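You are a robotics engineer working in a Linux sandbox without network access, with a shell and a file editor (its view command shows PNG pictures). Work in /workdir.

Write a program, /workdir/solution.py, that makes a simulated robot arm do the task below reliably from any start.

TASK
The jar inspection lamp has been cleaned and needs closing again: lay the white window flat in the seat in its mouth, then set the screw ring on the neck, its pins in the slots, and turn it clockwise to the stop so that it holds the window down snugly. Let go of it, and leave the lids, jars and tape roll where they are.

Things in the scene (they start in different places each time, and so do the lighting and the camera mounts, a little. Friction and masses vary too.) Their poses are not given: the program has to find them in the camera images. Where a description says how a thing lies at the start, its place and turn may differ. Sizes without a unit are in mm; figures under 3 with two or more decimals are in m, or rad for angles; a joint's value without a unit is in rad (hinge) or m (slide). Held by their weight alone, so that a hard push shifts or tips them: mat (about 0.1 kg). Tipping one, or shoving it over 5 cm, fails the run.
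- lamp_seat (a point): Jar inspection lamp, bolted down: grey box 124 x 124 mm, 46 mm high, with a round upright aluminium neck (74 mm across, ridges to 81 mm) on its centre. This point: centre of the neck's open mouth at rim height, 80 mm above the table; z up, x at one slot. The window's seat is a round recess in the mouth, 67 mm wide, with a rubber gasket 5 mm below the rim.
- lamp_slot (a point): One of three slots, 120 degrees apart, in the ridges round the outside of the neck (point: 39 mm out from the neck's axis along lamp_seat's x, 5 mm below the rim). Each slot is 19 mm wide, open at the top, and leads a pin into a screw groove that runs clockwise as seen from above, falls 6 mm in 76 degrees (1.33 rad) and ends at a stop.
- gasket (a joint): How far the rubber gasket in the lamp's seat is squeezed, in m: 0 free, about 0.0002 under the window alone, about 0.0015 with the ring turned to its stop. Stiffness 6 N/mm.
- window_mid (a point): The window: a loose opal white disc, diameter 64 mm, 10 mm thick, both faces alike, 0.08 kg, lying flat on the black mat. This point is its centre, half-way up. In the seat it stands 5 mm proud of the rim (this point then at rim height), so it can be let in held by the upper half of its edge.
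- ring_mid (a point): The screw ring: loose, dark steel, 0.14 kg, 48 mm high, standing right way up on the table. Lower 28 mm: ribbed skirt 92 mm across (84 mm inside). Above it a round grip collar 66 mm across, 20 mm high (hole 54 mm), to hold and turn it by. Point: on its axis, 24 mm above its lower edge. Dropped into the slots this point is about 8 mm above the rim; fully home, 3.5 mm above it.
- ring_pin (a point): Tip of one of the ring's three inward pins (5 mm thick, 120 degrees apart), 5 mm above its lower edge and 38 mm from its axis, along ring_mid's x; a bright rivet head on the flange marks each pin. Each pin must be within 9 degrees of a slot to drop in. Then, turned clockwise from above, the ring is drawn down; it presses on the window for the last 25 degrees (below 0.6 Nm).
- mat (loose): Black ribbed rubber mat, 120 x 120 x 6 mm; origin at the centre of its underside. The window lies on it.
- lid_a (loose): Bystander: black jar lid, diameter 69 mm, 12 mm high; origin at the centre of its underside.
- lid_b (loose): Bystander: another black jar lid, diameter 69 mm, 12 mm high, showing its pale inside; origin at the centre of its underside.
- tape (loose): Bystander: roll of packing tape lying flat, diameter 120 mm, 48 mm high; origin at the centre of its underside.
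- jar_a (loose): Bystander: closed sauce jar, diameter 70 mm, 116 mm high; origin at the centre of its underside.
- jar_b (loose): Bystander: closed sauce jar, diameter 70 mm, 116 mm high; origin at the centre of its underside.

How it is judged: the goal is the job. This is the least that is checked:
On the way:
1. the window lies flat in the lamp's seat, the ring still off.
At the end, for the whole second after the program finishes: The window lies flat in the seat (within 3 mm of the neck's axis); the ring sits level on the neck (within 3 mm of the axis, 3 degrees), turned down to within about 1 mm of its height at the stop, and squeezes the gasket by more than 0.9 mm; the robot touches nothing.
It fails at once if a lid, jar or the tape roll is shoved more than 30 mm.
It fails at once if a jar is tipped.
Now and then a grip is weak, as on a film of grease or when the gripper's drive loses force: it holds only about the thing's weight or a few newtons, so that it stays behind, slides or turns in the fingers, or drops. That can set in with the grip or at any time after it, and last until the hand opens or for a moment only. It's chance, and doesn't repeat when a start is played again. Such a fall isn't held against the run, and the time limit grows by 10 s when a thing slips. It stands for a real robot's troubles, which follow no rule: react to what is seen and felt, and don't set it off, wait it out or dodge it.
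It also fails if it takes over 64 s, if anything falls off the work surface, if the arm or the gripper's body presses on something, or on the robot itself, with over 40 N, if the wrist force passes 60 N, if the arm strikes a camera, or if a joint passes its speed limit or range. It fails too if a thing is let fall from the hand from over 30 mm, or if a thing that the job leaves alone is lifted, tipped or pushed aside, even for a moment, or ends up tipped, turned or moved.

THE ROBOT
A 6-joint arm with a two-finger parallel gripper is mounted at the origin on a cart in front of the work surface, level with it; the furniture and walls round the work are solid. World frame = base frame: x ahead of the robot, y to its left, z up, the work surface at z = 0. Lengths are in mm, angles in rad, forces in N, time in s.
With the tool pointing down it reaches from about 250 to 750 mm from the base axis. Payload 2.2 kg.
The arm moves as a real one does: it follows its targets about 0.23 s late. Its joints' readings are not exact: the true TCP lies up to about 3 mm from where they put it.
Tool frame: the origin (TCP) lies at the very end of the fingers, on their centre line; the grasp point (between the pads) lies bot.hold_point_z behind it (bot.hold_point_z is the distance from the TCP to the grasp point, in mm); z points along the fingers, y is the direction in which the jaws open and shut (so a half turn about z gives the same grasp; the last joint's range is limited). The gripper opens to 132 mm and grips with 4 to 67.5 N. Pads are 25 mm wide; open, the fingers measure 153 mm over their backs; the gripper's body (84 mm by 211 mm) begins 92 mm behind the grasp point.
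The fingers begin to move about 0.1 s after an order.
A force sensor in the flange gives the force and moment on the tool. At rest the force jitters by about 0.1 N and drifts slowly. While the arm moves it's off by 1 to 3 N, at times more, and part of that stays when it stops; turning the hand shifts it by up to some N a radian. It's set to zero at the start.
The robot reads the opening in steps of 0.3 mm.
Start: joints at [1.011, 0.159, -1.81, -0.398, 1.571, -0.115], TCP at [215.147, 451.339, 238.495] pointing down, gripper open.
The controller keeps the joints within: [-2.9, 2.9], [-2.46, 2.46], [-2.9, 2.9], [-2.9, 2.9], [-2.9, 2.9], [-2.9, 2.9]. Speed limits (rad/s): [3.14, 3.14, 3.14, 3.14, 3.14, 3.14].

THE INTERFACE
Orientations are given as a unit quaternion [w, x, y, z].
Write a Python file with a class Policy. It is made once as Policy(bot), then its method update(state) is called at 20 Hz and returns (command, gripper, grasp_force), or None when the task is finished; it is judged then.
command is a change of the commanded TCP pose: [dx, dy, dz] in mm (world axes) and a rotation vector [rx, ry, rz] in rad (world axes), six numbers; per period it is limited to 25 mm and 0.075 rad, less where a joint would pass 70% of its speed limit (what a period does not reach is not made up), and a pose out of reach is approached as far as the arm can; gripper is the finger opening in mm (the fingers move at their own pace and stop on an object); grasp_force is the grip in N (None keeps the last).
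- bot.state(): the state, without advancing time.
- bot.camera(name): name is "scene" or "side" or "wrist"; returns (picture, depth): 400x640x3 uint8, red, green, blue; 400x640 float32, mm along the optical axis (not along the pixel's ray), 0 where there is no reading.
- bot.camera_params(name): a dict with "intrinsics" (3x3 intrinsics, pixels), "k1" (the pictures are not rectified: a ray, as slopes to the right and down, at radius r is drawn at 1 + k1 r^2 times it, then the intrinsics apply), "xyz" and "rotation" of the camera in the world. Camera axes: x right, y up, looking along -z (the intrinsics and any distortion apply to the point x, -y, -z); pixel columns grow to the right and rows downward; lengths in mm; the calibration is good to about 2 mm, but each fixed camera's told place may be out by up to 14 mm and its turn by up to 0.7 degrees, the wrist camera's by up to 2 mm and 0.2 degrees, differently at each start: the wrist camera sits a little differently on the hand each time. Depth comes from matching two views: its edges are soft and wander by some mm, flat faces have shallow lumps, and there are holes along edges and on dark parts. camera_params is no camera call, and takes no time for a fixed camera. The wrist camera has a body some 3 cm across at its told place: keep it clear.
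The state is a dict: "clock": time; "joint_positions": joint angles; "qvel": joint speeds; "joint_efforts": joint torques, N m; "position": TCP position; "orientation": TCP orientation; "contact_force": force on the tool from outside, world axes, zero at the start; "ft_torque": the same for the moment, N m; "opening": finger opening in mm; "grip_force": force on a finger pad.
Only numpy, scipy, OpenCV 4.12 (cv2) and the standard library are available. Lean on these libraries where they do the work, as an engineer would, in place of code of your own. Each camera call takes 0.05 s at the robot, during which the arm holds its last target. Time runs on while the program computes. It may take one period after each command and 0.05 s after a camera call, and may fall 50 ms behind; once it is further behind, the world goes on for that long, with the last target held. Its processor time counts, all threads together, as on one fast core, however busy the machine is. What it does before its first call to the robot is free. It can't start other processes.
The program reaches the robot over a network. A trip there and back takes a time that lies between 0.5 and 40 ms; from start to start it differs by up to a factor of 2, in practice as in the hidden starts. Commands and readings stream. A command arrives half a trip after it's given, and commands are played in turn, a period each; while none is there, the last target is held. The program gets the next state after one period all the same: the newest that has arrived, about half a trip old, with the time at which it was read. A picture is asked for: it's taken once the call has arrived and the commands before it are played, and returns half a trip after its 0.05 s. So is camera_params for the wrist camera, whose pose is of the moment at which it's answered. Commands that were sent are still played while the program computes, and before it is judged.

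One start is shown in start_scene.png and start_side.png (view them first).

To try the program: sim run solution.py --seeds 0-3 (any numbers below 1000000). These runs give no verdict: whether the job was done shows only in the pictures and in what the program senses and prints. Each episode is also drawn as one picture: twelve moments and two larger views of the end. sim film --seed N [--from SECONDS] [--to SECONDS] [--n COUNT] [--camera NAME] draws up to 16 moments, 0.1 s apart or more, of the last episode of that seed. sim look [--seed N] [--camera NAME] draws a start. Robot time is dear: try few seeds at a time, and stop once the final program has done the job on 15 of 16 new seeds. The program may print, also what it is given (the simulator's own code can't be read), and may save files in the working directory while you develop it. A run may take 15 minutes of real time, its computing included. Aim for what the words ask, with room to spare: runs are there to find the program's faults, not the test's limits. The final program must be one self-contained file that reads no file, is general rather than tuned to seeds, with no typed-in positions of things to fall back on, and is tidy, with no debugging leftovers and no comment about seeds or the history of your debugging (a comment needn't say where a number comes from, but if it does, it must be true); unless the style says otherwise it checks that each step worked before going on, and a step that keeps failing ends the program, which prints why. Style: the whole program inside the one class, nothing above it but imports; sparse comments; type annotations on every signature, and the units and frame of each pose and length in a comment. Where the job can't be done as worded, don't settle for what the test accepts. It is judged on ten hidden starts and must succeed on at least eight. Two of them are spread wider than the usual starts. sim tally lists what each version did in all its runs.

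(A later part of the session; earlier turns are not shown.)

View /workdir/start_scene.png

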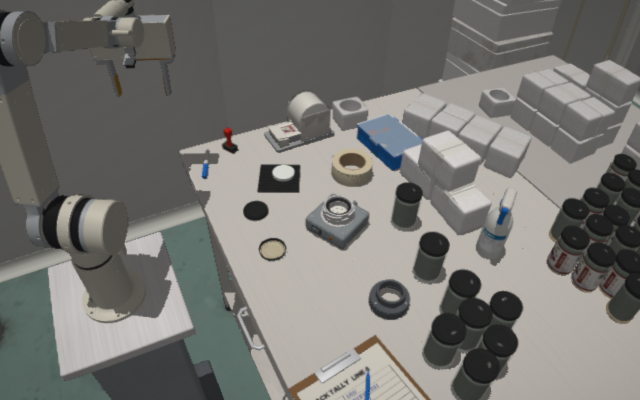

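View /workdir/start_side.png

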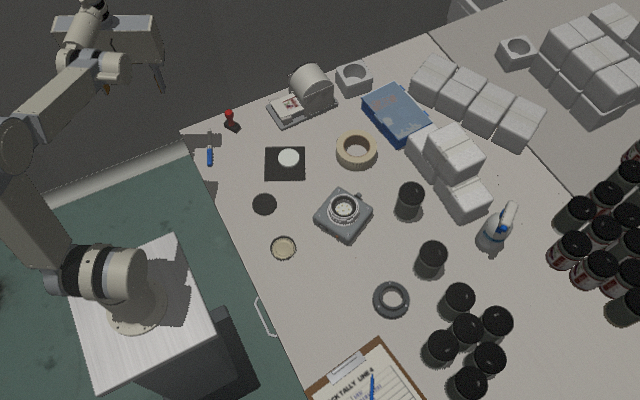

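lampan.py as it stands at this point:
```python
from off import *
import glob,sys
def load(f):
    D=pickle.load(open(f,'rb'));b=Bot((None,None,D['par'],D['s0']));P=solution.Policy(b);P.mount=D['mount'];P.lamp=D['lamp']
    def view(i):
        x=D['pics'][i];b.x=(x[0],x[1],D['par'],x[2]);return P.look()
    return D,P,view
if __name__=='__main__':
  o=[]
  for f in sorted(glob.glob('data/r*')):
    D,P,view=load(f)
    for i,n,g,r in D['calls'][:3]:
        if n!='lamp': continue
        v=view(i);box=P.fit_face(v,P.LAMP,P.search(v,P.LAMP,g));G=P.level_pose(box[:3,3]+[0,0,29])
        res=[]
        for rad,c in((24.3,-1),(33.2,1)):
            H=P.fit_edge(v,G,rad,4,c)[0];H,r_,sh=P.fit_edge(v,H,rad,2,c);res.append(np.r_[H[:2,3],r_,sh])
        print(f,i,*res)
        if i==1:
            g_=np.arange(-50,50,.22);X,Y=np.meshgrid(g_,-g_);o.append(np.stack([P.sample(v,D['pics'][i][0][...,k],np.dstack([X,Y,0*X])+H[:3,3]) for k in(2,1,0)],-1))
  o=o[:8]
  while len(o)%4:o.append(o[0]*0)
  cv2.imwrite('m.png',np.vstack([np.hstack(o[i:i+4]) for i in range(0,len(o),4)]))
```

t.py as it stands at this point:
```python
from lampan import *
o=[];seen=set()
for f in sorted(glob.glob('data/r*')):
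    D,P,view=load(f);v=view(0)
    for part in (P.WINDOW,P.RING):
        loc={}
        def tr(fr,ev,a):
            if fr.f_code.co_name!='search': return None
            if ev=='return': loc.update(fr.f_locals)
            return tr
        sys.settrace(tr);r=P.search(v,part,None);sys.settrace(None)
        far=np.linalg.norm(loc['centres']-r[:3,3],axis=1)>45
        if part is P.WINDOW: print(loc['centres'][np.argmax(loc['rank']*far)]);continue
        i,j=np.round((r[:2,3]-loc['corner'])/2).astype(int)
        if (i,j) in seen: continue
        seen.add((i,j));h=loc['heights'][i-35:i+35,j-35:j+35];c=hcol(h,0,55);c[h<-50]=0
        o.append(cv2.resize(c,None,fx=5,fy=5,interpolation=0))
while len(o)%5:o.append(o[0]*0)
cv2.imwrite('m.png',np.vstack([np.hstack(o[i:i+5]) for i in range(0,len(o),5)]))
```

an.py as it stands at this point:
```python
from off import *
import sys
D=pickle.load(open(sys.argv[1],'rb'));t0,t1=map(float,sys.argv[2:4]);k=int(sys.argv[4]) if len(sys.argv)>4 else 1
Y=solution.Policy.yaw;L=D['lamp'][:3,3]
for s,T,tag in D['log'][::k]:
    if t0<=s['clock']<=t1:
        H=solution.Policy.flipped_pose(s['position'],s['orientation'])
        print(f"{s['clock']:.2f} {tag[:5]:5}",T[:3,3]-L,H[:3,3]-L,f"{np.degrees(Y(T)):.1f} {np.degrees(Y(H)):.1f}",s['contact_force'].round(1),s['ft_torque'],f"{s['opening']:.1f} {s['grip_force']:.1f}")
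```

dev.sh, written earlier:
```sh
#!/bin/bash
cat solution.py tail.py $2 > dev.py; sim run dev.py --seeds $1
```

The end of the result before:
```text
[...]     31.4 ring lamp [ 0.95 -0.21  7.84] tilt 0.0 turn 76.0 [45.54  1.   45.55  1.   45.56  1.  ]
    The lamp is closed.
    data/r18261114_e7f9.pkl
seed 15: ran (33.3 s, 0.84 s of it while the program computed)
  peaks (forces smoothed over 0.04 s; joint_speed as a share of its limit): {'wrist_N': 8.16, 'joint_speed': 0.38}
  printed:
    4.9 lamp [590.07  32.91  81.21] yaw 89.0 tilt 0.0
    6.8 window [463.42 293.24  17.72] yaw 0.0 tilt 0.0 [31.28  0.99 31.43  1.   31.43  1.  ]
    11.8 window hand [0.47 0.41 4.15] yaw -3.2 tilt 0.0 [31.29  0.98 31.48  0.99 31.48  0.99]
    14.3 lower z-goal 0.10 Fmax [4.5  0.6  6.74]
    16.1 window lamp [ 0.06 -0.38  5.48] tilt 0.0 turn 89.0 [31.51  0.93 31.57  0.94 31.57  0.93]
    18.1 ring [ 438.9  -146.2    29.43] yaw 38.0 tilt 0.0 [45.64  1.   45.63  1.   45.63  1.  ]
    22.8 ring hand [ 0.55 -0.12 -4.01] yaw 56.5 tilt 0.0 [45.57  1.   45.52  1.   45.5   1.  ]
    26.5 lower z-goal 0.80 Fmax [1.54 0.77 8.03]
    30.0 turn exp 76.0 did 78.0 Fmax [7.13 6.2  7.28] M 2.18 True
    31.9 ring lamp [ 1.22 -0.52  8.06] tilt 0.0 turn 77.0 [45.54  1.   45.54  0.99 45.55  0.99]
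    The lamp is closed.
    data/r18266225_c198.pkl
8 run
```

```bash
cd /workdir; cat > f_off.py <<'E'
def FAULT(s,r):
    if s.lamp[0,3]>1 and 'off' not in s.t0:
        s.t0['off']=1; s.lamp[:2,3]+=OFF
    return r
E
(cat f_off.py; echo "OFF=np.array([2.2,0.0])") > f1.py; (cat f_off.py; echo "OFF=np.array([-1.8,1.2])") > f2.py
cat > f_drop.py <<'E'
def FAULT(s,r):
    d=np.hypot(*(s.hand()[:2,3]-s.lamp[:2,3])); n='w' if s.force<40 else 'r'
    if s.tag=='bring_to_lamp' and n not in s.t0 and d<DIST[n]: s.t0[n]=s.state['clock']; s.say('DROP',n,d)
    if n in s.t0 and s.state['clock']<s.t0[n]+0.15: return r[0],74.,r[2]
    return r
E
(cat f_drop.py; echo "DIST=dict(w=170,r=170)") > f3.py
./dev.sh 9 f1.py | grep -v drawn; ./dev.sh 10 f2.py| grep -v drawn; ./dev.sh 13 f3.py
```

```text
seed 9: ran (32.48 s, 0.68 s of it while the program computed)
  peaks (forces smoothed over 0.04 s; joint_speed as a share of its limit): {'wrist_N': 15.55, 'joint_speed': 0.37}
  printed:
    4.8 lamp [606.59 -20.15  81.71] yaw 20.0 tilt 0.0
    6.6 window [427.9  160.33  17.44] yaw 0.0 tilt 0.0 [31.34  1.   31.51  1.   31.51  1.  ]
    11.4 window hand [-0.03  0.2   4.28] yaw 1.9 tilt 0.0 [31.53  1.   31.5   1.   31.5   1.  ]
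    13.8 lower z-goal -0.13 Fmax [6.08 0.72 6.06]
    15.6 window lamp [-0.14 -0.04  5.07] tilt 0.0 turn 20.0 [31.38  0.96 31.41  0.97 31.4   0.97]
    17.5 ring [ 464.49 -166.08   29.63] yaw 96.0 tilt 0.0 [45.36  0.97 45.38  0.98 45.37  0.97]
    22.2 ring hand [-0.33  0.15 -4.26] yaw -3.2 tilt 0.1 [45.53  1.   45.52  1.   45.51  1.  ]
    25.8 lower z-goal 0.28 Fmax [4.81 4.58 7.48]
    29.3 turn exp 76.2 did 77.9 Fmax [13.73  4.85 13.58] M 1.77 True
    31.1 ring lamp [-1.   -0.74  7.6 ] tilt 0.0 turn 78.0 [45.44  1.   45.44  1.   45.45  1.  ]
    The lamp is closed.
    data/r18364155_d959.pkl
1 run
seed 10: ran (34.04 s, 0.97 s of it while the program computed)
  peaks (forces smoothed over 0.04 s; joint_speed as a share of its limit): {'wrist_N': 14.8, 'joint_speed': 0.37}
  printed:
    4.9 lamp [614.41 -27.91  81.  ] yaw 96.0 tilt 0.0
    6.9 window [ 454.99 -204.43   16.94] yaw 0.0 tilt 0.0 [31.47  0.99 31.54  0.99 31.55  0.99]
    11.6 window hand [0.36 0.29 4.68] yaw 2.6 tilt 0.0 [31.34  0.99 31.46  1.   31.46  0.99]
    13.5 lower z-goal 4.33 Fmax [3.22 3.03 5.86]
    window: caught 3.3 mm too high
    15.0 lower z-goal 2.19 Fmax [5.09 1.77 7.57]
    16.7 window lamp [0.61 0.33 5.4 ] tilt 0.0 turn 96.0 [31.95  0.95 31.99  0.97 31.99  0.96]
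    18.8 ring [444.5  239.78  29.14] yaw 86.0 tilt 0.0 [45.56  0.97 45.57  0.97 45.57  0.97]
    23.6 ring hand [ 0.16 -0.14 -3.79] yaw 58.7 tilt 0.1 [45.69  1.   45.65  1.   45.62  1.  ]
    27.3 lower z-goal 0.76 Fmax [4.98 3.78 8.24]
    30.7 turn exp 76.0 did 76.9 Fmax [16.11  7.37  7.53] M 1.79 True
    32.6 ring lamp [ 2.61 -0.77  8.04] tilt 0.0 turn 76.0 [45.66  1.   45.66  0.99 45.66  0.99]
    The lamp is closed.
    data/r18425295_d697.pkl
1 run
seed 13: ran (40.03 s, 0.97 s of it while the program computed)
  peaks (forces smoothed over 0.04 s; joint_speed as a share of its limit): {'wrist_N': 7.13, 'joint_speed': 0.49}
  printed:
    4.7 lamp [606.09  36.54  81.82] yaw 104.0 tilt 0.0
    6.6 window [ 438.82 -166.83   17.66] yaw 0.0 tilt 0.0 [31.45  0.99 31.52  0.99 31.51  0.99]
    10.1 DROP w 166.23150588293646
    window: slipped out of the hand
    13.2 window None []
    15.3 window [583.81 -71.67  12.09] yaw 0.0 tilt 0.0 [31.28  0.98 31.38  0.99 31.37  0.98]
    window: not in place yet
    20.0 window hand [0.29 0.36 4.08] yaw -3.5 tilt 0.0 [31.57  1.   31.52  1.   31.53  1.  ]
    22.5 lower z-goal -0.07 Fmax [3.11 1.38 5.02]
    24.3 window lamp [ 0.08 -1.11  5.06] tilt 0.0 turn -16.0 [31.76  0.94 31.8   0.93 31.78  0.93]
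    26.2 ring [486.19 260.48  30.01] yaw 70.0 tilt 0.0 [45.53  0.97 45.54  0.97 45.54  0.97]
    29.7 DROP r 156.4655774157511
    ring: slipped out of the hand
    32.3 ring None []
    Giving up: the ring was not found lying right way up within reach
    data/r18484105_d75c.pkl
seed 13 drawn, picture: /workdir/pics/film_44_13.png
1 run
```

```bash
cd /workdir; sim film --seed 13 --from 29.6 --to 31.2 --n 12 --camera side; cat > t.py <<'E'
from lampan import *
from scipy import ndimage as ni
# screws of the box in the lamp view and in later views
for f in sorted(glob.glob('data/r182*')):
    D,P,view=load(f);L=D['lamp'];out=[]
    idx=[1]+[i for i,n,g,r in D['calls'] if n!='lamp' and r is not None and P.offset_from_lamp(r)[0]<5 and r[2,3]<95]
    for i in idx:
        v=view(i);B=P.fit_face(v,P.LAMP,P.level_pose(L[:3,3]-[0,0,34]));z=B[2,3]
        yaw=(P.yaw(L)+np.pi/3)%(2*np.pi/3)-np.pi/3;cs=[]
        for sx,sy in((1,1),(1,-1),(-1,1),(-1,-1)):
            g=np.arange(-8,8.01,.2);X,Y=np.meshgrid(g,g,indexing='ij');T=P.level_pose([*L[:2,3],z+1],yaw)
            im=P.sample(v,v.light,P.transform(T,np.dstack([X+50*sx,Y+50*sy,0*X])))
            gx,gy=np.gradient(ni.gaussian_filter(im,2));k=np.arange(-28,29)*.2;KX,KY=np.meshgrid(k,k,indexing='ij');rr=np.hypot(KX,KY)+1e-9;w=np.exp(-(rr-4)**2/.5)
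            sc=-(cv2.filter2D(np.clip(gx,-.01,.01),-1,w*KX/rr)+cv2.filter2D(np.clip(gy,-.01,.01),-1,w*KY/rr));sc[:20]=sc[-20:]=sc[:,:20]=sc[:,-20:]=-9
            a,b=np.unravel_index(sc.argmax(),sc.shape);cs.append(T[:2,:2]@[g[a],g[b]])
        out.append((np.array(cs),z-L[2,3]+34))
    print(f[5:14],out[0][0].mean(0),*[(np.median(o[0]-out[0][0],axis=0),round(float(o[1]),2)) for o in out[1:]])
E
python3 t.py
```

```text
picture: /workdir/pics/part_0_13.png
r18212716 [ 0.25 -0.35] (array([-0.03,  0.22]), 0.63) (array([0.49, 1.1 ]), 0.77)
r18212762 [-0.06 -0.29] (array([0.03, 0.22]), 0.36) (array([0.38, 0.93]), 0.48)
r18212886 [-0.12 -0.39] (array([0.11, 0.5 ]), 0.39) (array([0.42, 0.69]), 0.45)
r18213107 [ 0.21 -0.13] (array([0.26, 0.34]), 0.41) (array([0.04, 0.45]), 0.33)
r18256605 [ 0.21 -0.14] (array([0.19, 0.33]), 0.45) (array([0.95, 0.53]), 0.28)
r18257939 [-0.03 -0.3 ] (array([0.49, 0.3 ]), 0.28) (array([0.37, 0.21]), 0.25)
r18261114 [ 0.15 -0.21] (array([0.42, 0.53]), 0.35) (array([0.64, 0.52]), 0.36)
r18266225 [-0.06 -0.49] (array([0.31, 0.51]), 0.6) (array([0.74, 0.84]), 0.6)
```

View /workdir/pics/part_0_13.png

View /workdir/pics/film_44_13.png

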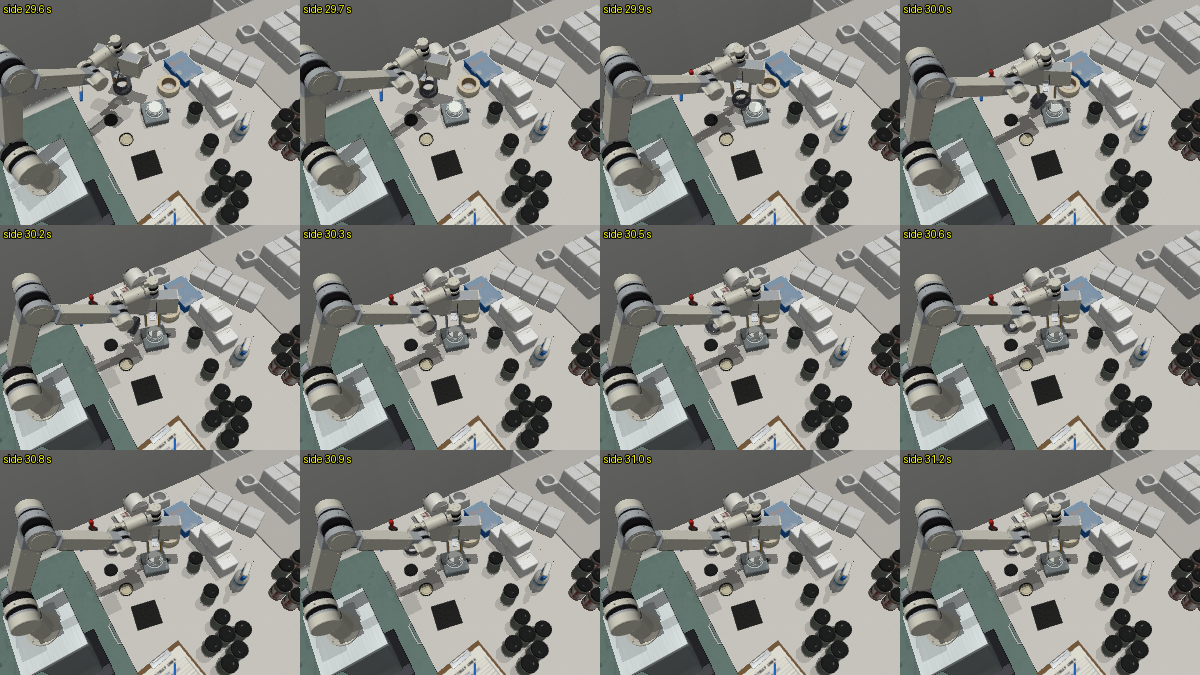

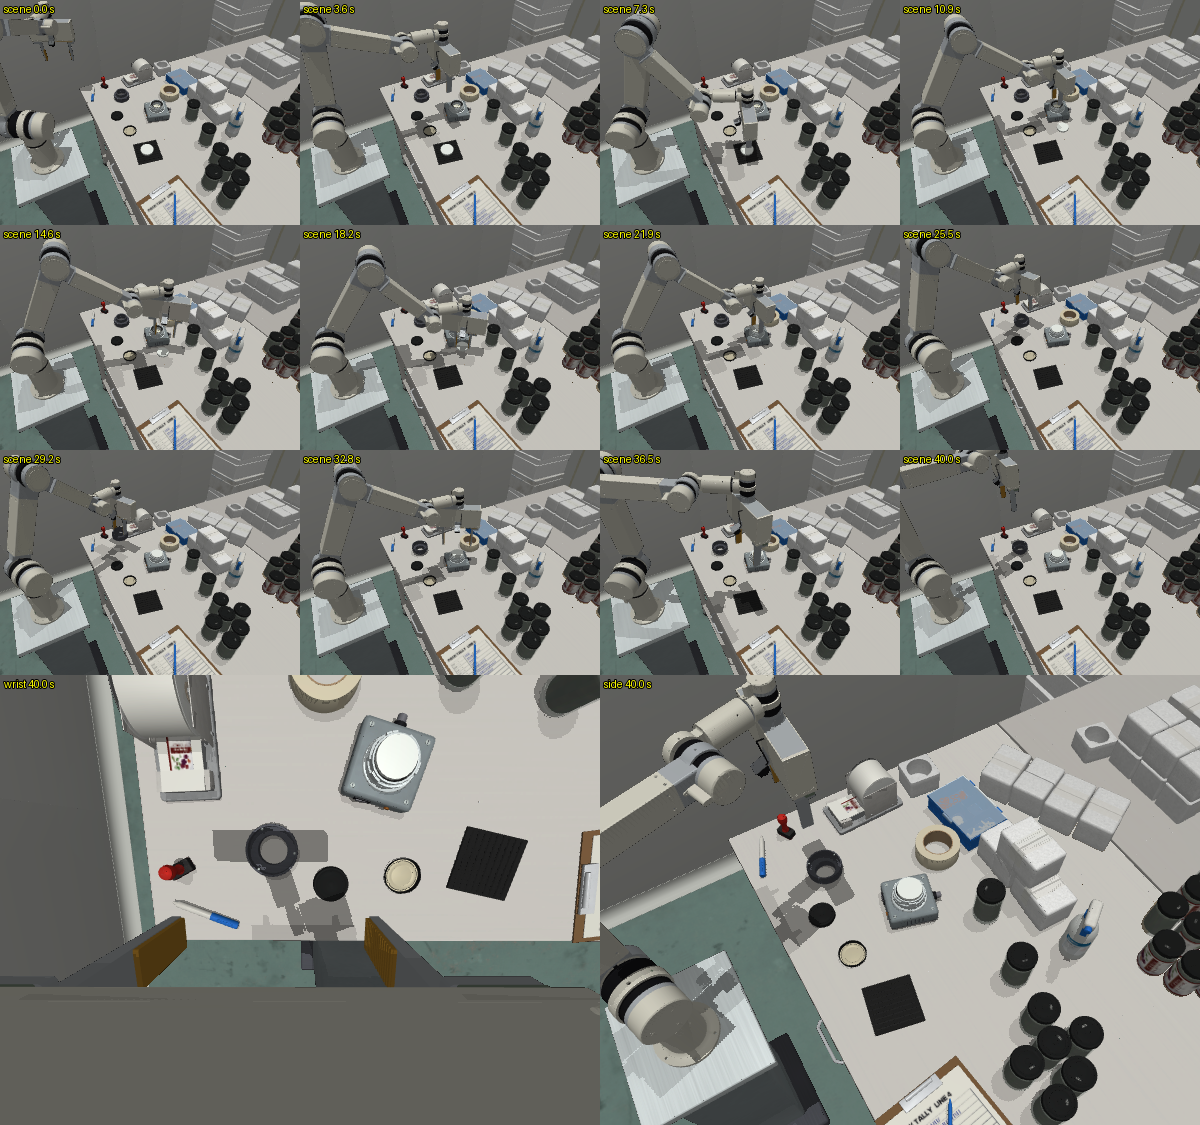

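```bash
cd /workdir; (cat f_drop.py; echo "DIST=dict(w=25,r=25)") > f3.py; ./dev.sh 14,15 f3.py;  (cat f_drop.py; echo "DIST=dict(w=60,r=50)") > f4.py; ./dev.sh 11,12 f4.py
```

```text
seed 14: ran (49.11 s, 0.86 s of it while the program computed)
  peaks (forces smoothed over 0.04 s; joint_speed as a share of its limit): {'wrist_N': 14.21, 'joint_speed': 0.39}
  printed:
    4.8 lamp [602.73 -12.65  81.54] yaw 25.0 tilt 0.0
    6.5 window [550.47 161.9   17.96] yaw 0.0 tilt 0.0 [31.36  0.95 31.42  0.94 31.43  0.94]
    10.3 DROP w 24.18609489067114
    window: slipped out of the hand
    13.0 window lamp [-0.23  2.61  8.4 ] tilt 5.8 turn 25.0 [31.62  0.99 31.69  1.   31.68  1.  ]
    window: not in place yet
    17.9 window hand [0.18 0.01 4.25] yaw 1.0 tilt 0.0 [31.49  0.99 31.53  1.   31.53  1.  ]
    19.6 lower z-goal 5.88 Fmax [1.25 0.74 8.43]
    window: caught 4.9 mm too high
    23.1 lower z-goal 1.06 Fmax [6.35 6.14 8.06]
    25.0 window lamp [ 0.17 -1.59  5.2 ] tilt 0.0 turn 25.0 [31.53  0.89 31.58  0.9  31.58  0.9 ]
    27.2 ring [ 443.62 -249.47   29.75] yaw 77.0 tilt 0.0 [45.4   0.97 45.39  0.97 45.39  0.97]
    31.5 DROP r 18.347597687947932
    ring: slipped out of the hand
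    33.5 ring lamp [ 2.96  1.05 10.74] tilt 1.3 turn 11.0 [45.64  1.   45.66  1.   45.65  1.  ]
    ring: not in place yet
    39.0 ring hand [ 0.01 -0.26 -4.77] yaw 16.2 tilt 0.1 [45.55  1.   45.56  1.   45.55  1.  ]
    42.4 lower z-goal 0.54 Fmax [2.13 3.23 6.92]
    45.7 turn exp 76.3 did 76.4 Fmax [12.34  3.96  6.79] M 1.71 True
    47.7 ring lamp [ 0.83 -0.52  7.9 ] tilt 0.0 turn 77.0 [45.45  0.98 45.5   0.98 45.5   0.98]
    The lamp is closed.
    data/r18632240_f43e.pkl
seed 15: ran (46.62 s, 1.19 s of it while the program computed)
  peaks (forces smoothed over 0.04 s; joint_speed as a share of its limit): {'wrist_N': 9.66, 'joint_speed': 0.38}
  printed:
    4.8 lamp [589.98  32.91  81.2 ] yaw 89.0 tilt 0.0
    6.8 window [463.84 293.09  17.76] yaw 0.0 tilt 0.0 [31.39  0.99 31.51  1.   31.51  1.  ]
    10.9 DROP w 18.57399751553467
    window: slipped out of the hand
    13.5 window lamp [-0.93  2.06  8.54] tilt 5.9 turn 89.0 [31.63  0.97 31.63  1.   31.63  1.  ]
    window: not in place yet
    18.1 window hand [0.53 0.34 4.17] yaw -3.3 tilt 0.0 [31.18  1.   31.39  1.   31.39  1.  ]
    19.7 lower z-goal 4.85 Fmax [3.56 5.91 8.81]
    window: caught 3.8 mm too high
    21.3 lower z-goal 0.16 Fmax [7.79 2.57 7.36]
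    23.3 window lamp [ 0.15 -1.39  5.48] tilt 0.0 turn 89.0 [31.72  0.95 31.75  0.95 31.76  0.95]
    25.2 ring [ 438.96 -146.25   29.44] yaw 38.0 tilt 0.0 [45.46  0.99 45.46  0.98 45.45  0.98]
    ring: slipped out of the hand
    30.2 ring None []
    31.4 ring [ 441.73 -155.43   29.5 ] yaw 40.0 tilt 0.0 [45.55  0.99 45.55  0.99 45.54  0.99]
    ring: not in place yet
    35.4 DROP r 19.007519477790186
    ring: slipped out of the hand
    37.5 ring lamp [ 2.52  0.61 11.87] tilt 0.0 turn 2.0 [45.66  1.   45.62  1.   45.62  1.  ]
    ring: not in place yet
    43.3 turn exp 74.2 did 75.2 Fmax [4.47 5.51 6.52] M 2.10 True
    45.1 ring lamp [ 1.11 -0.95  8.08] tilt 0.0 turn 76.0 [45.44  1.   45.49  1.   45.48  1.  ]
    The lamp is closed.
    data/r18632240_178b.pkl
seed 14 drawn, picture: /workdir/pics/film_46_14.png
seed 15 drawn, picture: /workdir/pics/film_46_15.png
2 run
seed 11: ran (50.57 s, 1.14 s of it while the program computed)
  peaks (forces smoothed over 0.04 s; joint_speed as a share of its limit): {'wrist_N': 10.98, 'joint_speed': 0.43}
  printed:
    4.9 lamp [539.33   0.61  81.17] yaw 88.0 tilt 0.0
    6.7 window [392.95 200.48  17.24] yaw 0.0 tilt 0.0 [31.47  1.   31.56  1.   31.55  1.  ]
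    10.5 DROP w 49.10276208511995
    window: slipped out of the hand
    13.3 window lamp [-4.95  8.18  9.53] tilt 12.9 turn 88.0 [31.43  1.   31.56  1.   31.56  1.  ]
    window: not in place yet
    20.5 window hand [-0.11  0.2   4.06] yaw -0.1 tilt 0.1 [31.7   1.   31.63  0.99 31.64  0.98]
    22.7 lower z-goal 0.02 Fmax [3.45 0.38 6.44]
    24.6 window lamp [0.05 0.18 5.18] tilt 0.0 turn 88.0 [31.66  0.97 31.76  0.97 31.76  0.97]
    26.4 ring [ 483.38 -171.     29.47] yaw 2.0 tilt 0.0 [45.63  0.97 45.63  0.97 45.62  0.97]
    30.8 DROP r 44.18864045059044
    ring: slipped out of the hand
    32.7 ring None [46.83  0.42 46.51  0.38 46.13  0.35]
    33.8 ring lamp [ -0.96 -18.11  10.21] tilt 25.0 turn 7.0 [45.27  0.63 45.08  0.57 45.03  0.59]
    ring: not in place yet
    40.1 ring hand [ 0.64  0.07 -4.97] yaw 82.8 tilt 0.3 [45.7   0.99 45.69  1.   45.68  1.  ]
    43.6 lower z-goal 0.44 Fmax [1.27 1.7  5.7 ]
    47.2 turn exp 76.1 did 78.2 Fmax [3.26 4.86 6.4 ] M 2.32 True
    49.1 ring lamp [ 0.98 -0.4   7.82] tilt 0.0 turn 76.0 [45.42  1.   45.44  1.   45.45  1.  ]
    The lamp is closed.
    data/r18736220_d837.pkl
seed 12: ran (49.92 s, 1.02 s of it while the program computed)
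  peaks (forces smoothed over 0.04 s; joint_speed as a share of its limit): {'wrist_N': 19.11, 'joint_speed': 0.4}
  printed:
    4.9 lamp [550.31  45.59  81.14] yaw 98.0 tilt 0.0
    6.8 window [ 588.   -111.     17.86] yaw 0.0 tilt 0.0 [31.5   0.99 31.61  0.99 31.61  1.  ]
    10.4 DROP w 54.79597291463345
    window: slipped out of the hand
    13.1 window lamp [ 3.28 -8.47  9.55] tilt 12.1 turn 98.0 [31.4   1.   31.41  1.   31.41  1.  ]
    window: not in place yet
    21.3 window hand [0.19 0.46 4.16] yaw -4.7 tilt 0.0 [31.51  0.99 31.49  0.99 31.5   0.99]
    23.6 lower z-goal 0.14 Fmax [2.94 0.83 6.17]
    25.7 window lamp [-0.32  0.87  5.3 ] tilt 0.0 turn 98.0 [31.85  0.91 32.03  0.92 32.    0.93]
    27.7 ring [481.06 263.04  29.77] yaw 21.0 tilt 0.0 [45.44  0.99 45.46  1.   45.46  1.  ]
    31.5 DROP r 44.170646703023
    ring: slipped out of the hand
    34.0 ring lamp [-6.97  9.4  12.95] tilt 18.9 turn -3.0 [44.97  0.73 44.83  0.62 44.79  0.62]
    ring: not in place yet
    39.8 ring hand [ 1.12 -0.18 -4.73] yaw 96.3 tilt 0.1 [45.54  1.   45.48  1.   45.47  1.  ]
    43.3 lower z-goal 0.71 Fmax [1.25 0.67 7.96]
    46.6 turn exp 76.2 did 76.7 Fmax [11.1   5.99  7.56] M 1.76 True
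    48.5 ring lamp [ 0.83 -0.56  7.94] tilt 0.0 turn 76.0 [45.55  1.   45.55  1.   45.55  1.  ]
    The lamp is closed.
    data/r18736315_cd24.pkl
seed 11 drawn, picture: /workdir/pics/film_48_11.png
seed 12 drawn, picture: /workdir/pics/film_48_12.png
2 run
```

```bash
cd /workdir; python3 an.py data/r18632240_f43e.pkl 17.5 23.3 3; python3 an.py data/r18632240_178b.pkl 17.7 21.4 3
```

```text
17.51 bring [-0.08  0.   19.62] [ 0.18  1.82 21.03] -1.2 -1.1 [-0.1  1.  -0.5] [-0.02  0.   -0.  ] 62.6 30.0
17.66 bring [-0.08  0.   19.62] [ 0.02  1.82 20.  ] -1.2 -1.1 [-0.2  0.6 -1. ] [-0.02 -0.    0.01] 62.6 30.0
17.81 bring [-0.08  0.   19.62] [-0.1   1.87 19.55] -1.2 -1.0 [-0.6  1.  -0.8] [-0.01 -0.01 -0.01] 62.6 30.0
18.11       [-0.16  0.27 10.75] [-0.14  1.93 19.36] -1.2 -1.0 [-0.3  0.7 -0.7] [-0.01 -0.    0.01] 62.6 30.0
18.26       [-0.18 -0.01  9.25] [ 0.23  1.86 17.53] -1.2 -1.0 [-0.7  0.7 -0.5] [-0.03 -0.    0.01] 62.6 30.0
18.41       [-0.18 -0.01  9.25] [-0.51  1.93 11.52] -1.2 -1.0 [-0.1  0.1 -1.4] [-0.02  0.   -0.  ] 62.6 30.0
18.56       [-0.18 -0.01  9.25] [-0.37  1.91  9.53] -1.2 -1.0 [ 0.1  0.7 -0.9] [-0.02 -0.   -0.01] 62.6 30.0
18.71 lower [-0.18 -0.31  8.34] [-0.16  1.9   9.32] -1.2 -1.0 [ 0.   0.5 -1. ] [-0.01  0.   -0.01] 62.6 30.0
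18.86 lower [-0.19 -0.73  6.84] [-0.1   1.48  9.06] -1.2 -1.0 [-0.2  0.7 -0.8] [-0.01 -0.   -0.  ] 62.6 30.0
19.01 lower [-0.2  -0.73  5.34] [-0.16 -0.74  7.94] -1.2 -1.2 [-0.6  0.8 -0.9] [-0.03 -0.01  0.  ] 62.6 30.0
19.16 lower [-0.19 -0.33  3.84] [-0.23 -2.07  6.49] -1.2 -1.3 [-0.4  0.5 -0.7] [-0.03  0.    0.01] 62.6 30.0
19.31 lower [-0.22  0.05  6.01] [ 0.6  -2.49  6.01] -1.2 -1.4 [-1.5  1.1  4.1] [-0.12  0.26 -0.03] 62.6 30.0
19.46 lower [-0.22  0.05  6.01] [ 1.4  -2.57  5.86] -1.2 -1.4 [-0.6  1.   6.7] [-0.16  0.09 -0.01] 62.6 30.0
19.61       [-0.18 -0.01  8.33] [ 1.38 -2.58  5.83] -1.2 -1.4 [-0.7  1.3  6.8] [-0.18  0.07 -0.02] 62.6 30.0
19.76       [ 1.32 -0.01  8.33] [ 1.39 -2.59  5.86] -1.2 -1.4 [-0.6  1.3  6.6] [-0.16  0.07 -0.01] 62.6 30.0
19.91       [ 1.32 -0.01  8.33] [ 1.21 -2.57  5.78] -1.2 -1.4 [2.2 0.7 8.7] [-0.32 -0.53  0.06] 62.6 30.0
20.06       [ 1.32 -0.01  8.33] [ 1.1  -2.59  5.83] -1.2 -1.4 [1.3 1.3 6.7] [-0.2  -0.43  0.05] 62.6 30.0
20.21 lower [1.39 0.62 4.32] [ 1.06 -2.62  5.83] -1.2 -1.4 [1.3 1.2 6.4] [-0.17 -0.44  0.05] 62.6 30.0
20.36 lower [1.46 1.23 2.82] [ 1.   -2.58  5.91] -1.2 -1.4 [1.1 1.1 4.8] [-0.13 -0.35  0.02] 62.6 30.0
20.51 lower [1.56 1.85 1.32] [ 0.91 -2.55  5.99] -1.2 -1.5 [0.8 1.1 2.5] [-0.05 -0.31  0.02] 62.6 30.0
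20.66 lower [ 1.51  2.39 -0.18] [ 1.45 -2.13  5.65] -1.2 -1.5 [-1.7 -0.9  9.4] [-0.79  0.36 -0.07] 62.6 30.0
20.81 lower [ 1.61  2.63 -0.75] [ 0.58 -0.35  2.68] -1.2 -1.4 [-0.4  0.5 -1.1] [-0.01 -0.02  0.01] 62.6 30.0
20.96 lower [ 1.84  2.39 -0.75] [0.33 1.46 1.08] -1.2 -1.3 [-1.1 -1.1 -0.5] [-0.5   0.18  0.02] 62.6 30.0
21.11 lower [ 1.85  1.82 -0.75] [1.03 1.48 1.1 ] -1.2 -1.3 [-2.4 -3.4  0.3] [-0.99  0.51  0.03] 62.6 30.0
21.26 lower [ 1.65  1.17 -0.75] [1.15 1.47 1.01] -1.2 -1.3 [-3.7 -4.1  0.8] [-1.11  0.78  0.03] 62.6 30.0
21.41 lower [ 1.42  0.51 -0.75] [1.15 1.47 1.  ] -1.2 -1.3 [-3.7 -4.   1. ] [-1.13  0.82  0.03] 62.6 30.0
21.56 lower [ 1.18 -0.15 -0.75] [1.15 1.45 0.99] -1.2 -1.3 [-4.2 -4.3  0.9] [-1.12  0.89  0.05] 62.6 30.0
21.71 lower [ 0.91 -0.79 -0.75] [1.18 1.46 1.  ] -1.2 -1.3 [-4.2 -4.1  0.5] [-1.13  0.95  0.04] 62.6 30.0
21.86 lower [ 0.63 -1.45 -0.75] [1.21 1.45 1.01] -1.2 -1.3 [-4.3 -4.2  0.1] [-1.16  0.98  0.04] 62.6 30.0
22.01 lower [ 0.3  -2.12 -0.75] [1.26 1.44 1.03] -1.2 -1.2 [-4.7 -4.2 -0. ] [-1.19  1.06  0.01] 62.6 30.0
22.16 lower [-0.05 -2.79 -0.75] [1.29 1.4  1.05] -1.2 -1.1 [-4.4 -4.6  0.1] [-1.22  0.97  0.03] 62.6 30.0
22.31 lower [-0.34 -3.48 -0.75] [1.28 1.42 0.96] -1.2 -1.1 [-3.8 -4.8  1. ] [-1.25  0.81 -0.03] 62.6 30.0
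22.46 lower [-0.56 -4.17 -0.75] [1.26 1.38 0.89] -1.2 -1.0 [-3.2 -4.7  1.2] [-1.27  0.65 -0.06] 62.6 30.0
22.61 lower [-0.69 -4.8  -0.75] [1.21 1.35 0.78] -1.2 -1.0 [-1.9 -2.4  1.3] [-0.71  0.42 -0.04] 62.6 30.0
22.76 lower [-0.66 -5.12 -0.75] [1.09 1.23 0.53] -1.2 -0.9 [0.8 2.7 2.5] [ 0.4  -0.19  0.02] 62.6 30.0
22.91 lower [-0.66 -5.12  0.41] [ 0.5  -0.48  0.15] -1.2 -1.0 [0.6 4.  4.1] [ 0.67 -0.19  0.01] 62.6 30.0
23.06 relea [-0.66 -5.12  0.41] [ 0.11 -1.76  1.01] -1.2 -1.1 [ 1.5  7.3 -0.8] [ 1.49 -0.47  0.04] 62.6 30.0
23.21 relea [-0.66 -5.12  0.41] [ 0.01 -2.15  1.32] -1.2 -1.1 [-0.8  2.  -0.5] [0.06 0.03 0.  ] 64.5 0.2
17.70 bring [ 0.07  0.   19.6 ] [ 0.73  1.5  22.69] 3.2 3.3 [ 1.6 -1.6 -0.2] [ 0.02  0.04 -0.08] 62.3 30.0
17.85 bring [ 0.07  0.   19.6 ] [ 0.17  1.45 20.52] 3.2 3.3 [ 1.2 -2.  -0.2] [ 0.05  0.01 -0.07] 62.3 30.0
18.00 bring [ 0.07  0.   19.6 ] [ 0.02  1.45 19.74] 3.2 3.3 [ 1.3 -1.8  0.1] [ 0.04  0.01 -0.07] 62.3 30.0
18.31       [-0.43 -0.1  10.84] [-0.1   1.48 19.3 ] 3.2 3.3 [ 1.5 -2.   0.2] [ 0.06  0.02 -0.08] 62.3 30.0
18.46       [-0.51 -0.37  9.33] [ 0.13  1.48 17.17] 3.2 3.3 [ 1.4 -2.2  0.6] [ 0.06  0.01 -0.06] 62.3 30.0
18.61       [-0.51 -0.37  9.33] [-0.96  1.49 11.15] 3.2 3.4 [ 1.1 -1.6 -1.1] [ 0.04  0.03 -0.08] 62.3 30.0
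18.76       [-0.51 -0.37  9.33] [-0.87  1.51  9.36] 3.2 3.4 [ 1.5 -2.2 -0.1] [ 0.05  0.01 -0.08] 62.3 30.0
18.91 lower [-0.48 -0.67  8.23] [-0.7   1.53  9.18] 3.2 3.4 [ 1.5 -2.  -0. ] [ 0.05  0.01 -0.07] 62.3 30.0
19.06 lower [-0.44 -1.08  6.73] [-0.59  1.06  8.87] 3.2 3.3 [ 1.4 -2.1 -0.2] [ 0.06  0.01 -0.07] 62.3 30.0
19.21 lower [-0.45 -1.08  5.23] [-0.46 -1.05  7.74] 3.2 3.2 [ 1.2 -2.3 -0. ] [ 0.05  0.02 -0.07] 62.3 30.0
19.36 lower [-0.46 -0.7   3.73] [-0.41 -2.33  6.3 ] 3.2 3.1 [ 1.  -1.2  1. ] [ 0.05  0.03 -0.06] 62.3 30.0
19.51 lower [-0.5  -0.53  6.02] [ 0.39 -2.47  5.89] 3.2 3.0 [-1.2  0.3  7.5] [ 0.31  0.7  -0.09] 62.6 30.0
19.66 lower [-0.5  -0.53  6.02] [ 0.1  -2.2   4.95] 3.2 3.1 [ 2.2  3.8 -0.8] [ 1.46 -0.27 -0.05] 62.3 30.0
19.81       [ 0.24 -0.37  7.38] [ 0.06 -2.12  4.91] 3.2 3.1 [ 1.5  3.8 -0.5] [ 1.48 -0.03 -0.07] 62.3 30.0
19.96       [ 0.99 -0.37  7.38] [ 0.04 -2.12  4.88] 3.2 3.1 [ 1.4  4.  -0.5] [ 1.46 -0.04 -0.07] 62.3 30.0
20.11       [ 0.99 -0.37  7.38] [-0.23 -2.11  4.76] 3.2 3.1 [4.3 4.5 0.5] [ 1.53 -0.66 -0.03] 62.3 30.0
20.26 lower [ 1.1  -0.24  4.19] [-0.38 -2.04  4.69] 3.2 3.1 [5.1 4.4 0.9] [ 1.54 -0.84 -0.04] 62.3 30.0
20.41 lower [1.44 0.16 2.69] [-0.4  -2.04  4.69] 3.2 3.1 [ 3.7  4.3 -0.8] [ 1.58 -0.55 -0.07] 62.3 30.0
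20.56 lower [1.6  0.57 1.59] [ 0.11 -2.09  4.06] 3.2 3.1 [1.5 3.8 1.2] [ 1.47 -0.01 -0.08] 62.3 30.0
20.71 lower [1.67 0.98 0.69] [ 0.12 -2.07  2.49] 3.2 3.1 [1.5 4.1 1.2] [ 1.58 -0.11 -0.07] 62.3 30.0
20.86 lower [ 1.85  1.38 -0.21] [-0.02 -2.02  1.27] 3.2 3.0 [2.6 4.8 1.9] [ 1.68 -0.29 -0.08] 62.3 30.0
21.01 lower [1.92 1.64 0.62] [ 0.02 -2.01  0.62] 3.2 3.0 [-0.6  4.8  5.4] [ 1.68  0.4  -0.04] 62.6 30.0
21.16 lower [1.92 1.64 0.62] [ 0.1  -1.96  0.19] 3.2 3.0 [-2.7  1.8  8.3] [ 1.05  0.91 -0.05] 62.6 30.6
21.31 relea [1.92 1.64 0.62] [ 0.09 -1.97  0.18] 3.2 3.0 [-2.4  1.9  7.9] [ 0.99  0.87 -0.03] 62.6 30.5
```

```bash
cd /workdir; cat > f_probe.py <<'E'
def job(s):
    P0=s.level_pose([580,0,160]); yield from s.move(P0); yield from s.wait(1)
    def rec(n,g):
        o=[]
        for i in range(5):
            yield from s.wait(.2); o.append(s.hand()[:3,3]-g[:3,3])
        print(n,*o)
    yield from rec('start',P0)
    for d in [(0,1,0),(0,-1,0),(0,2,0),(0,-3,0),(0,5,0),(0,-8,0),(0,0,0),(0,15,0),(0,0,0),(1.5,0,0),(-1.5,0,0),(8,0,0),(0,0,0),(0,0,2.5),(0,0,0),(0,0,6),(0,0,0),(1.5,1.5,0)]:
        g=s.level_pose(d)@P0; yield from s.move(g); yield from rec(d,g)
    for amp,T in((3,.6),(6,.8)):
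      for d in [(0,0,0),(0,1.5,0),(0,-1.5,0)]:
        g=s.level_pose(d)@P0; yield from s.move(g)
        for t in np.arange(1,T*20+1)/(T*20): yield s.command(s.level_pose([0,amp*(1-np.cos(2*np.pi*t))/2*2,0])@g)
        yield from rec(('detour',amp,d),g)
Policy.job=job
E
./dev.sh 14 f_probe.py
```

```text
seed 14: ran (37.34 s)
  peaks (forces smoothed over 0.04 s; joint_speed as a share of its limit): {'wrist_N': 0.9, 'joint_speed': 0.28}
  printed:
    start [0.25 0.45 0.92] [0.29 0.45 0.95] [0.25 0.44 0.89] [0.23 0.45 0.88] [0.27 0.44 0.92]
    (0, 1, 0) [ 0.24 -0.54  0.9 ] [ 0.25 -0.53  0.88] [ 0.25 -0.54  0.88] [ 0.26 -0.56  0.92] [ 0.28 -0.54  0.91]
    (0, -1, 0) [0.25 1.44 0.9 ] [0.26 1.44 0.93] [0.27 1.45 0.93] [0.25 1.42 0.92] [0.25 1.44 0.92]
    (0, 2, 0) [ 0.24 -1.55  0.88] [ 0.27 -1.56  0.91] [ 0.26 -1.57  0.91] [ 0.26 -0.75  0.92] [0.26 0.23 0.91]
    (0, -3, 0) [0.25 5.4  0.89] [0.24 3.2  0.88] [0.26 1.21 0.92] [0.24 0.54 0.91] [0.25 0.42 0.9 ]
    (0, 5, 0) [ 0.25 -5.58  0.9 ] [ 0.25 -1.53  0.9 ] [0.25 0.03 0.91] [0.24 0.42 0.9 ] [0.23 0.5  0.92]
    (0, -8, 0) [0.23 6.72 0.89] [0.55 1.93 1.22] [0.6  0.66 1.28] [0.58 0.43 1.28] [0.59 0.38 1.3 ]
    (0, 0, 0) [ 0.62 -5.59  1.3 ] [ 0.66 -1.59  1.32] [ 0.64 -0.04  1.28] [0.64 0.39 1.28] [0.63 0.44 1.28]
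    (0, 15, 0) [ 0.19 -2.91  0.5 ] [0.14 0.09 0.53] [0.12 0.35 0.53] [0.12 0.41 0.5 ] [0.1  0.42 0.49]
    (0, 0, 0) [0.28 7.09 0.52] [0.34 1.94 0.52] [-0.18  0.77  0.02] [-0.17  0.49  0.03] [-0.18  0.46  0.02]
    (1.5, 0, 0) [-1.67  0.49  0.04] [-1.32  0.37  0.39] [0.2  0.22 1.89] [0.61 0.16 2.3 ] [0.62 0.15 1.6 ]
    (-1.5, 0, 0) [3.35 0.2  1.04] [ 0.29  0.47 -1.48] [-0.2   0.55 -0.03] [0.12 0.51 0.67] [0.18 0.52 0.82]
    (8, 0, 0) [-2.26 -0.21  3.82] [-0.39 -0.38  1.51] [ 0.15 -0.32  1.1 ] [ 0.24 -0.31  0.97] [ 0.26 -0.33  0.94]
    (0, 0, 0) [ 2.41  0.24 -2.  ] [0.79 0.4  0.2 ] [0.36 0.44 0.71] [0.28 0.46 0.85] [0.25 0.46 0.87]
    (0, 0, 2.5) [ 0.44  0.45 -0.34] [-0.55  0.54 -0.31] [-1.    0.57 -0.49] [-0.02  0.48  0.54] [0.14 0.47 0.76]
    (0, 0, 0) [0.18 0.45 3.28] [1.28 0.35 4.  ] [1.84 0.32 4.38] [0.76 0.41 2.51] [0.42 0.47 1.31]
    (0, 0, 6) [-1.59  0.65 -6.12] [-0.7   0.56 -2.64] [-0.03  0.47 -0.07] [0.14 0.47 0.57] [0.22 0.46 0.8 ]
    (0, 0, 0) [2.18 0.28 8.13] [1.2  0.37 4.35] [0.57 0.43 1.86] [0.37 0.45 1.22] [0.31 0.44 1.01]
    (1.5, 1.5, 0) [-1.41 -1.01 -0.26] [-1.5  -0.26 -0.94] [0.06 0.33 0.54] [0.57 0.43 1.05] [0.4  0.47 1.01]
    ('detour', 3, (0, 0, 0)) [-0.19  4.93 -0.66] [-0.11  2.78  0.43] [-0.07  1.05  0.63] [0.2  0.5  0.84] [0.24 0.4  0.9 ]
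    ('detour', 3, (0, 1.5, 0)) [0.25 3.02 0.93] [0.25 3.04 0.94] [0.25 2.23 0.9 ] [0.27 0.79 0.94] [0.25 0.37 0.89]
    ('detour', 3, (0, -1.5, 0)) [0.27 1.54 0.94] [0.26 1.54 0.92] [0.28 1.54 0.94] [0.28 1.56 0.97] [0.27 1.56 0.92]
    ('detour', 6, (0, 0, 0)) [0.25 5.15 0.93] [0.26 1.79 0.92] [0.29 0.68 0.94] [0.28 0.43 0.92] [0.25 0.39 0.91]
    ('detour', 6, (0, 1.5, 0)) [0.2  5.11 0.89] [0.27 1.68 0.93] [0.24 0.64 0.89] [0.26 0.46 0.91] [0.27 0.42 0.93]
    ('detour', 6, (0, -1.5, 0)) [0.26 5.18 0.92] [0.27 1.82 0.93] [0.27 0.7  0.93] [0.27 0.45 0.92] [0.27 0.4  0.93]
    data/r18856597_58e9.pkl
seed 14 drawn, picture: /workdir/pics/film_49_14.png
1 run
```

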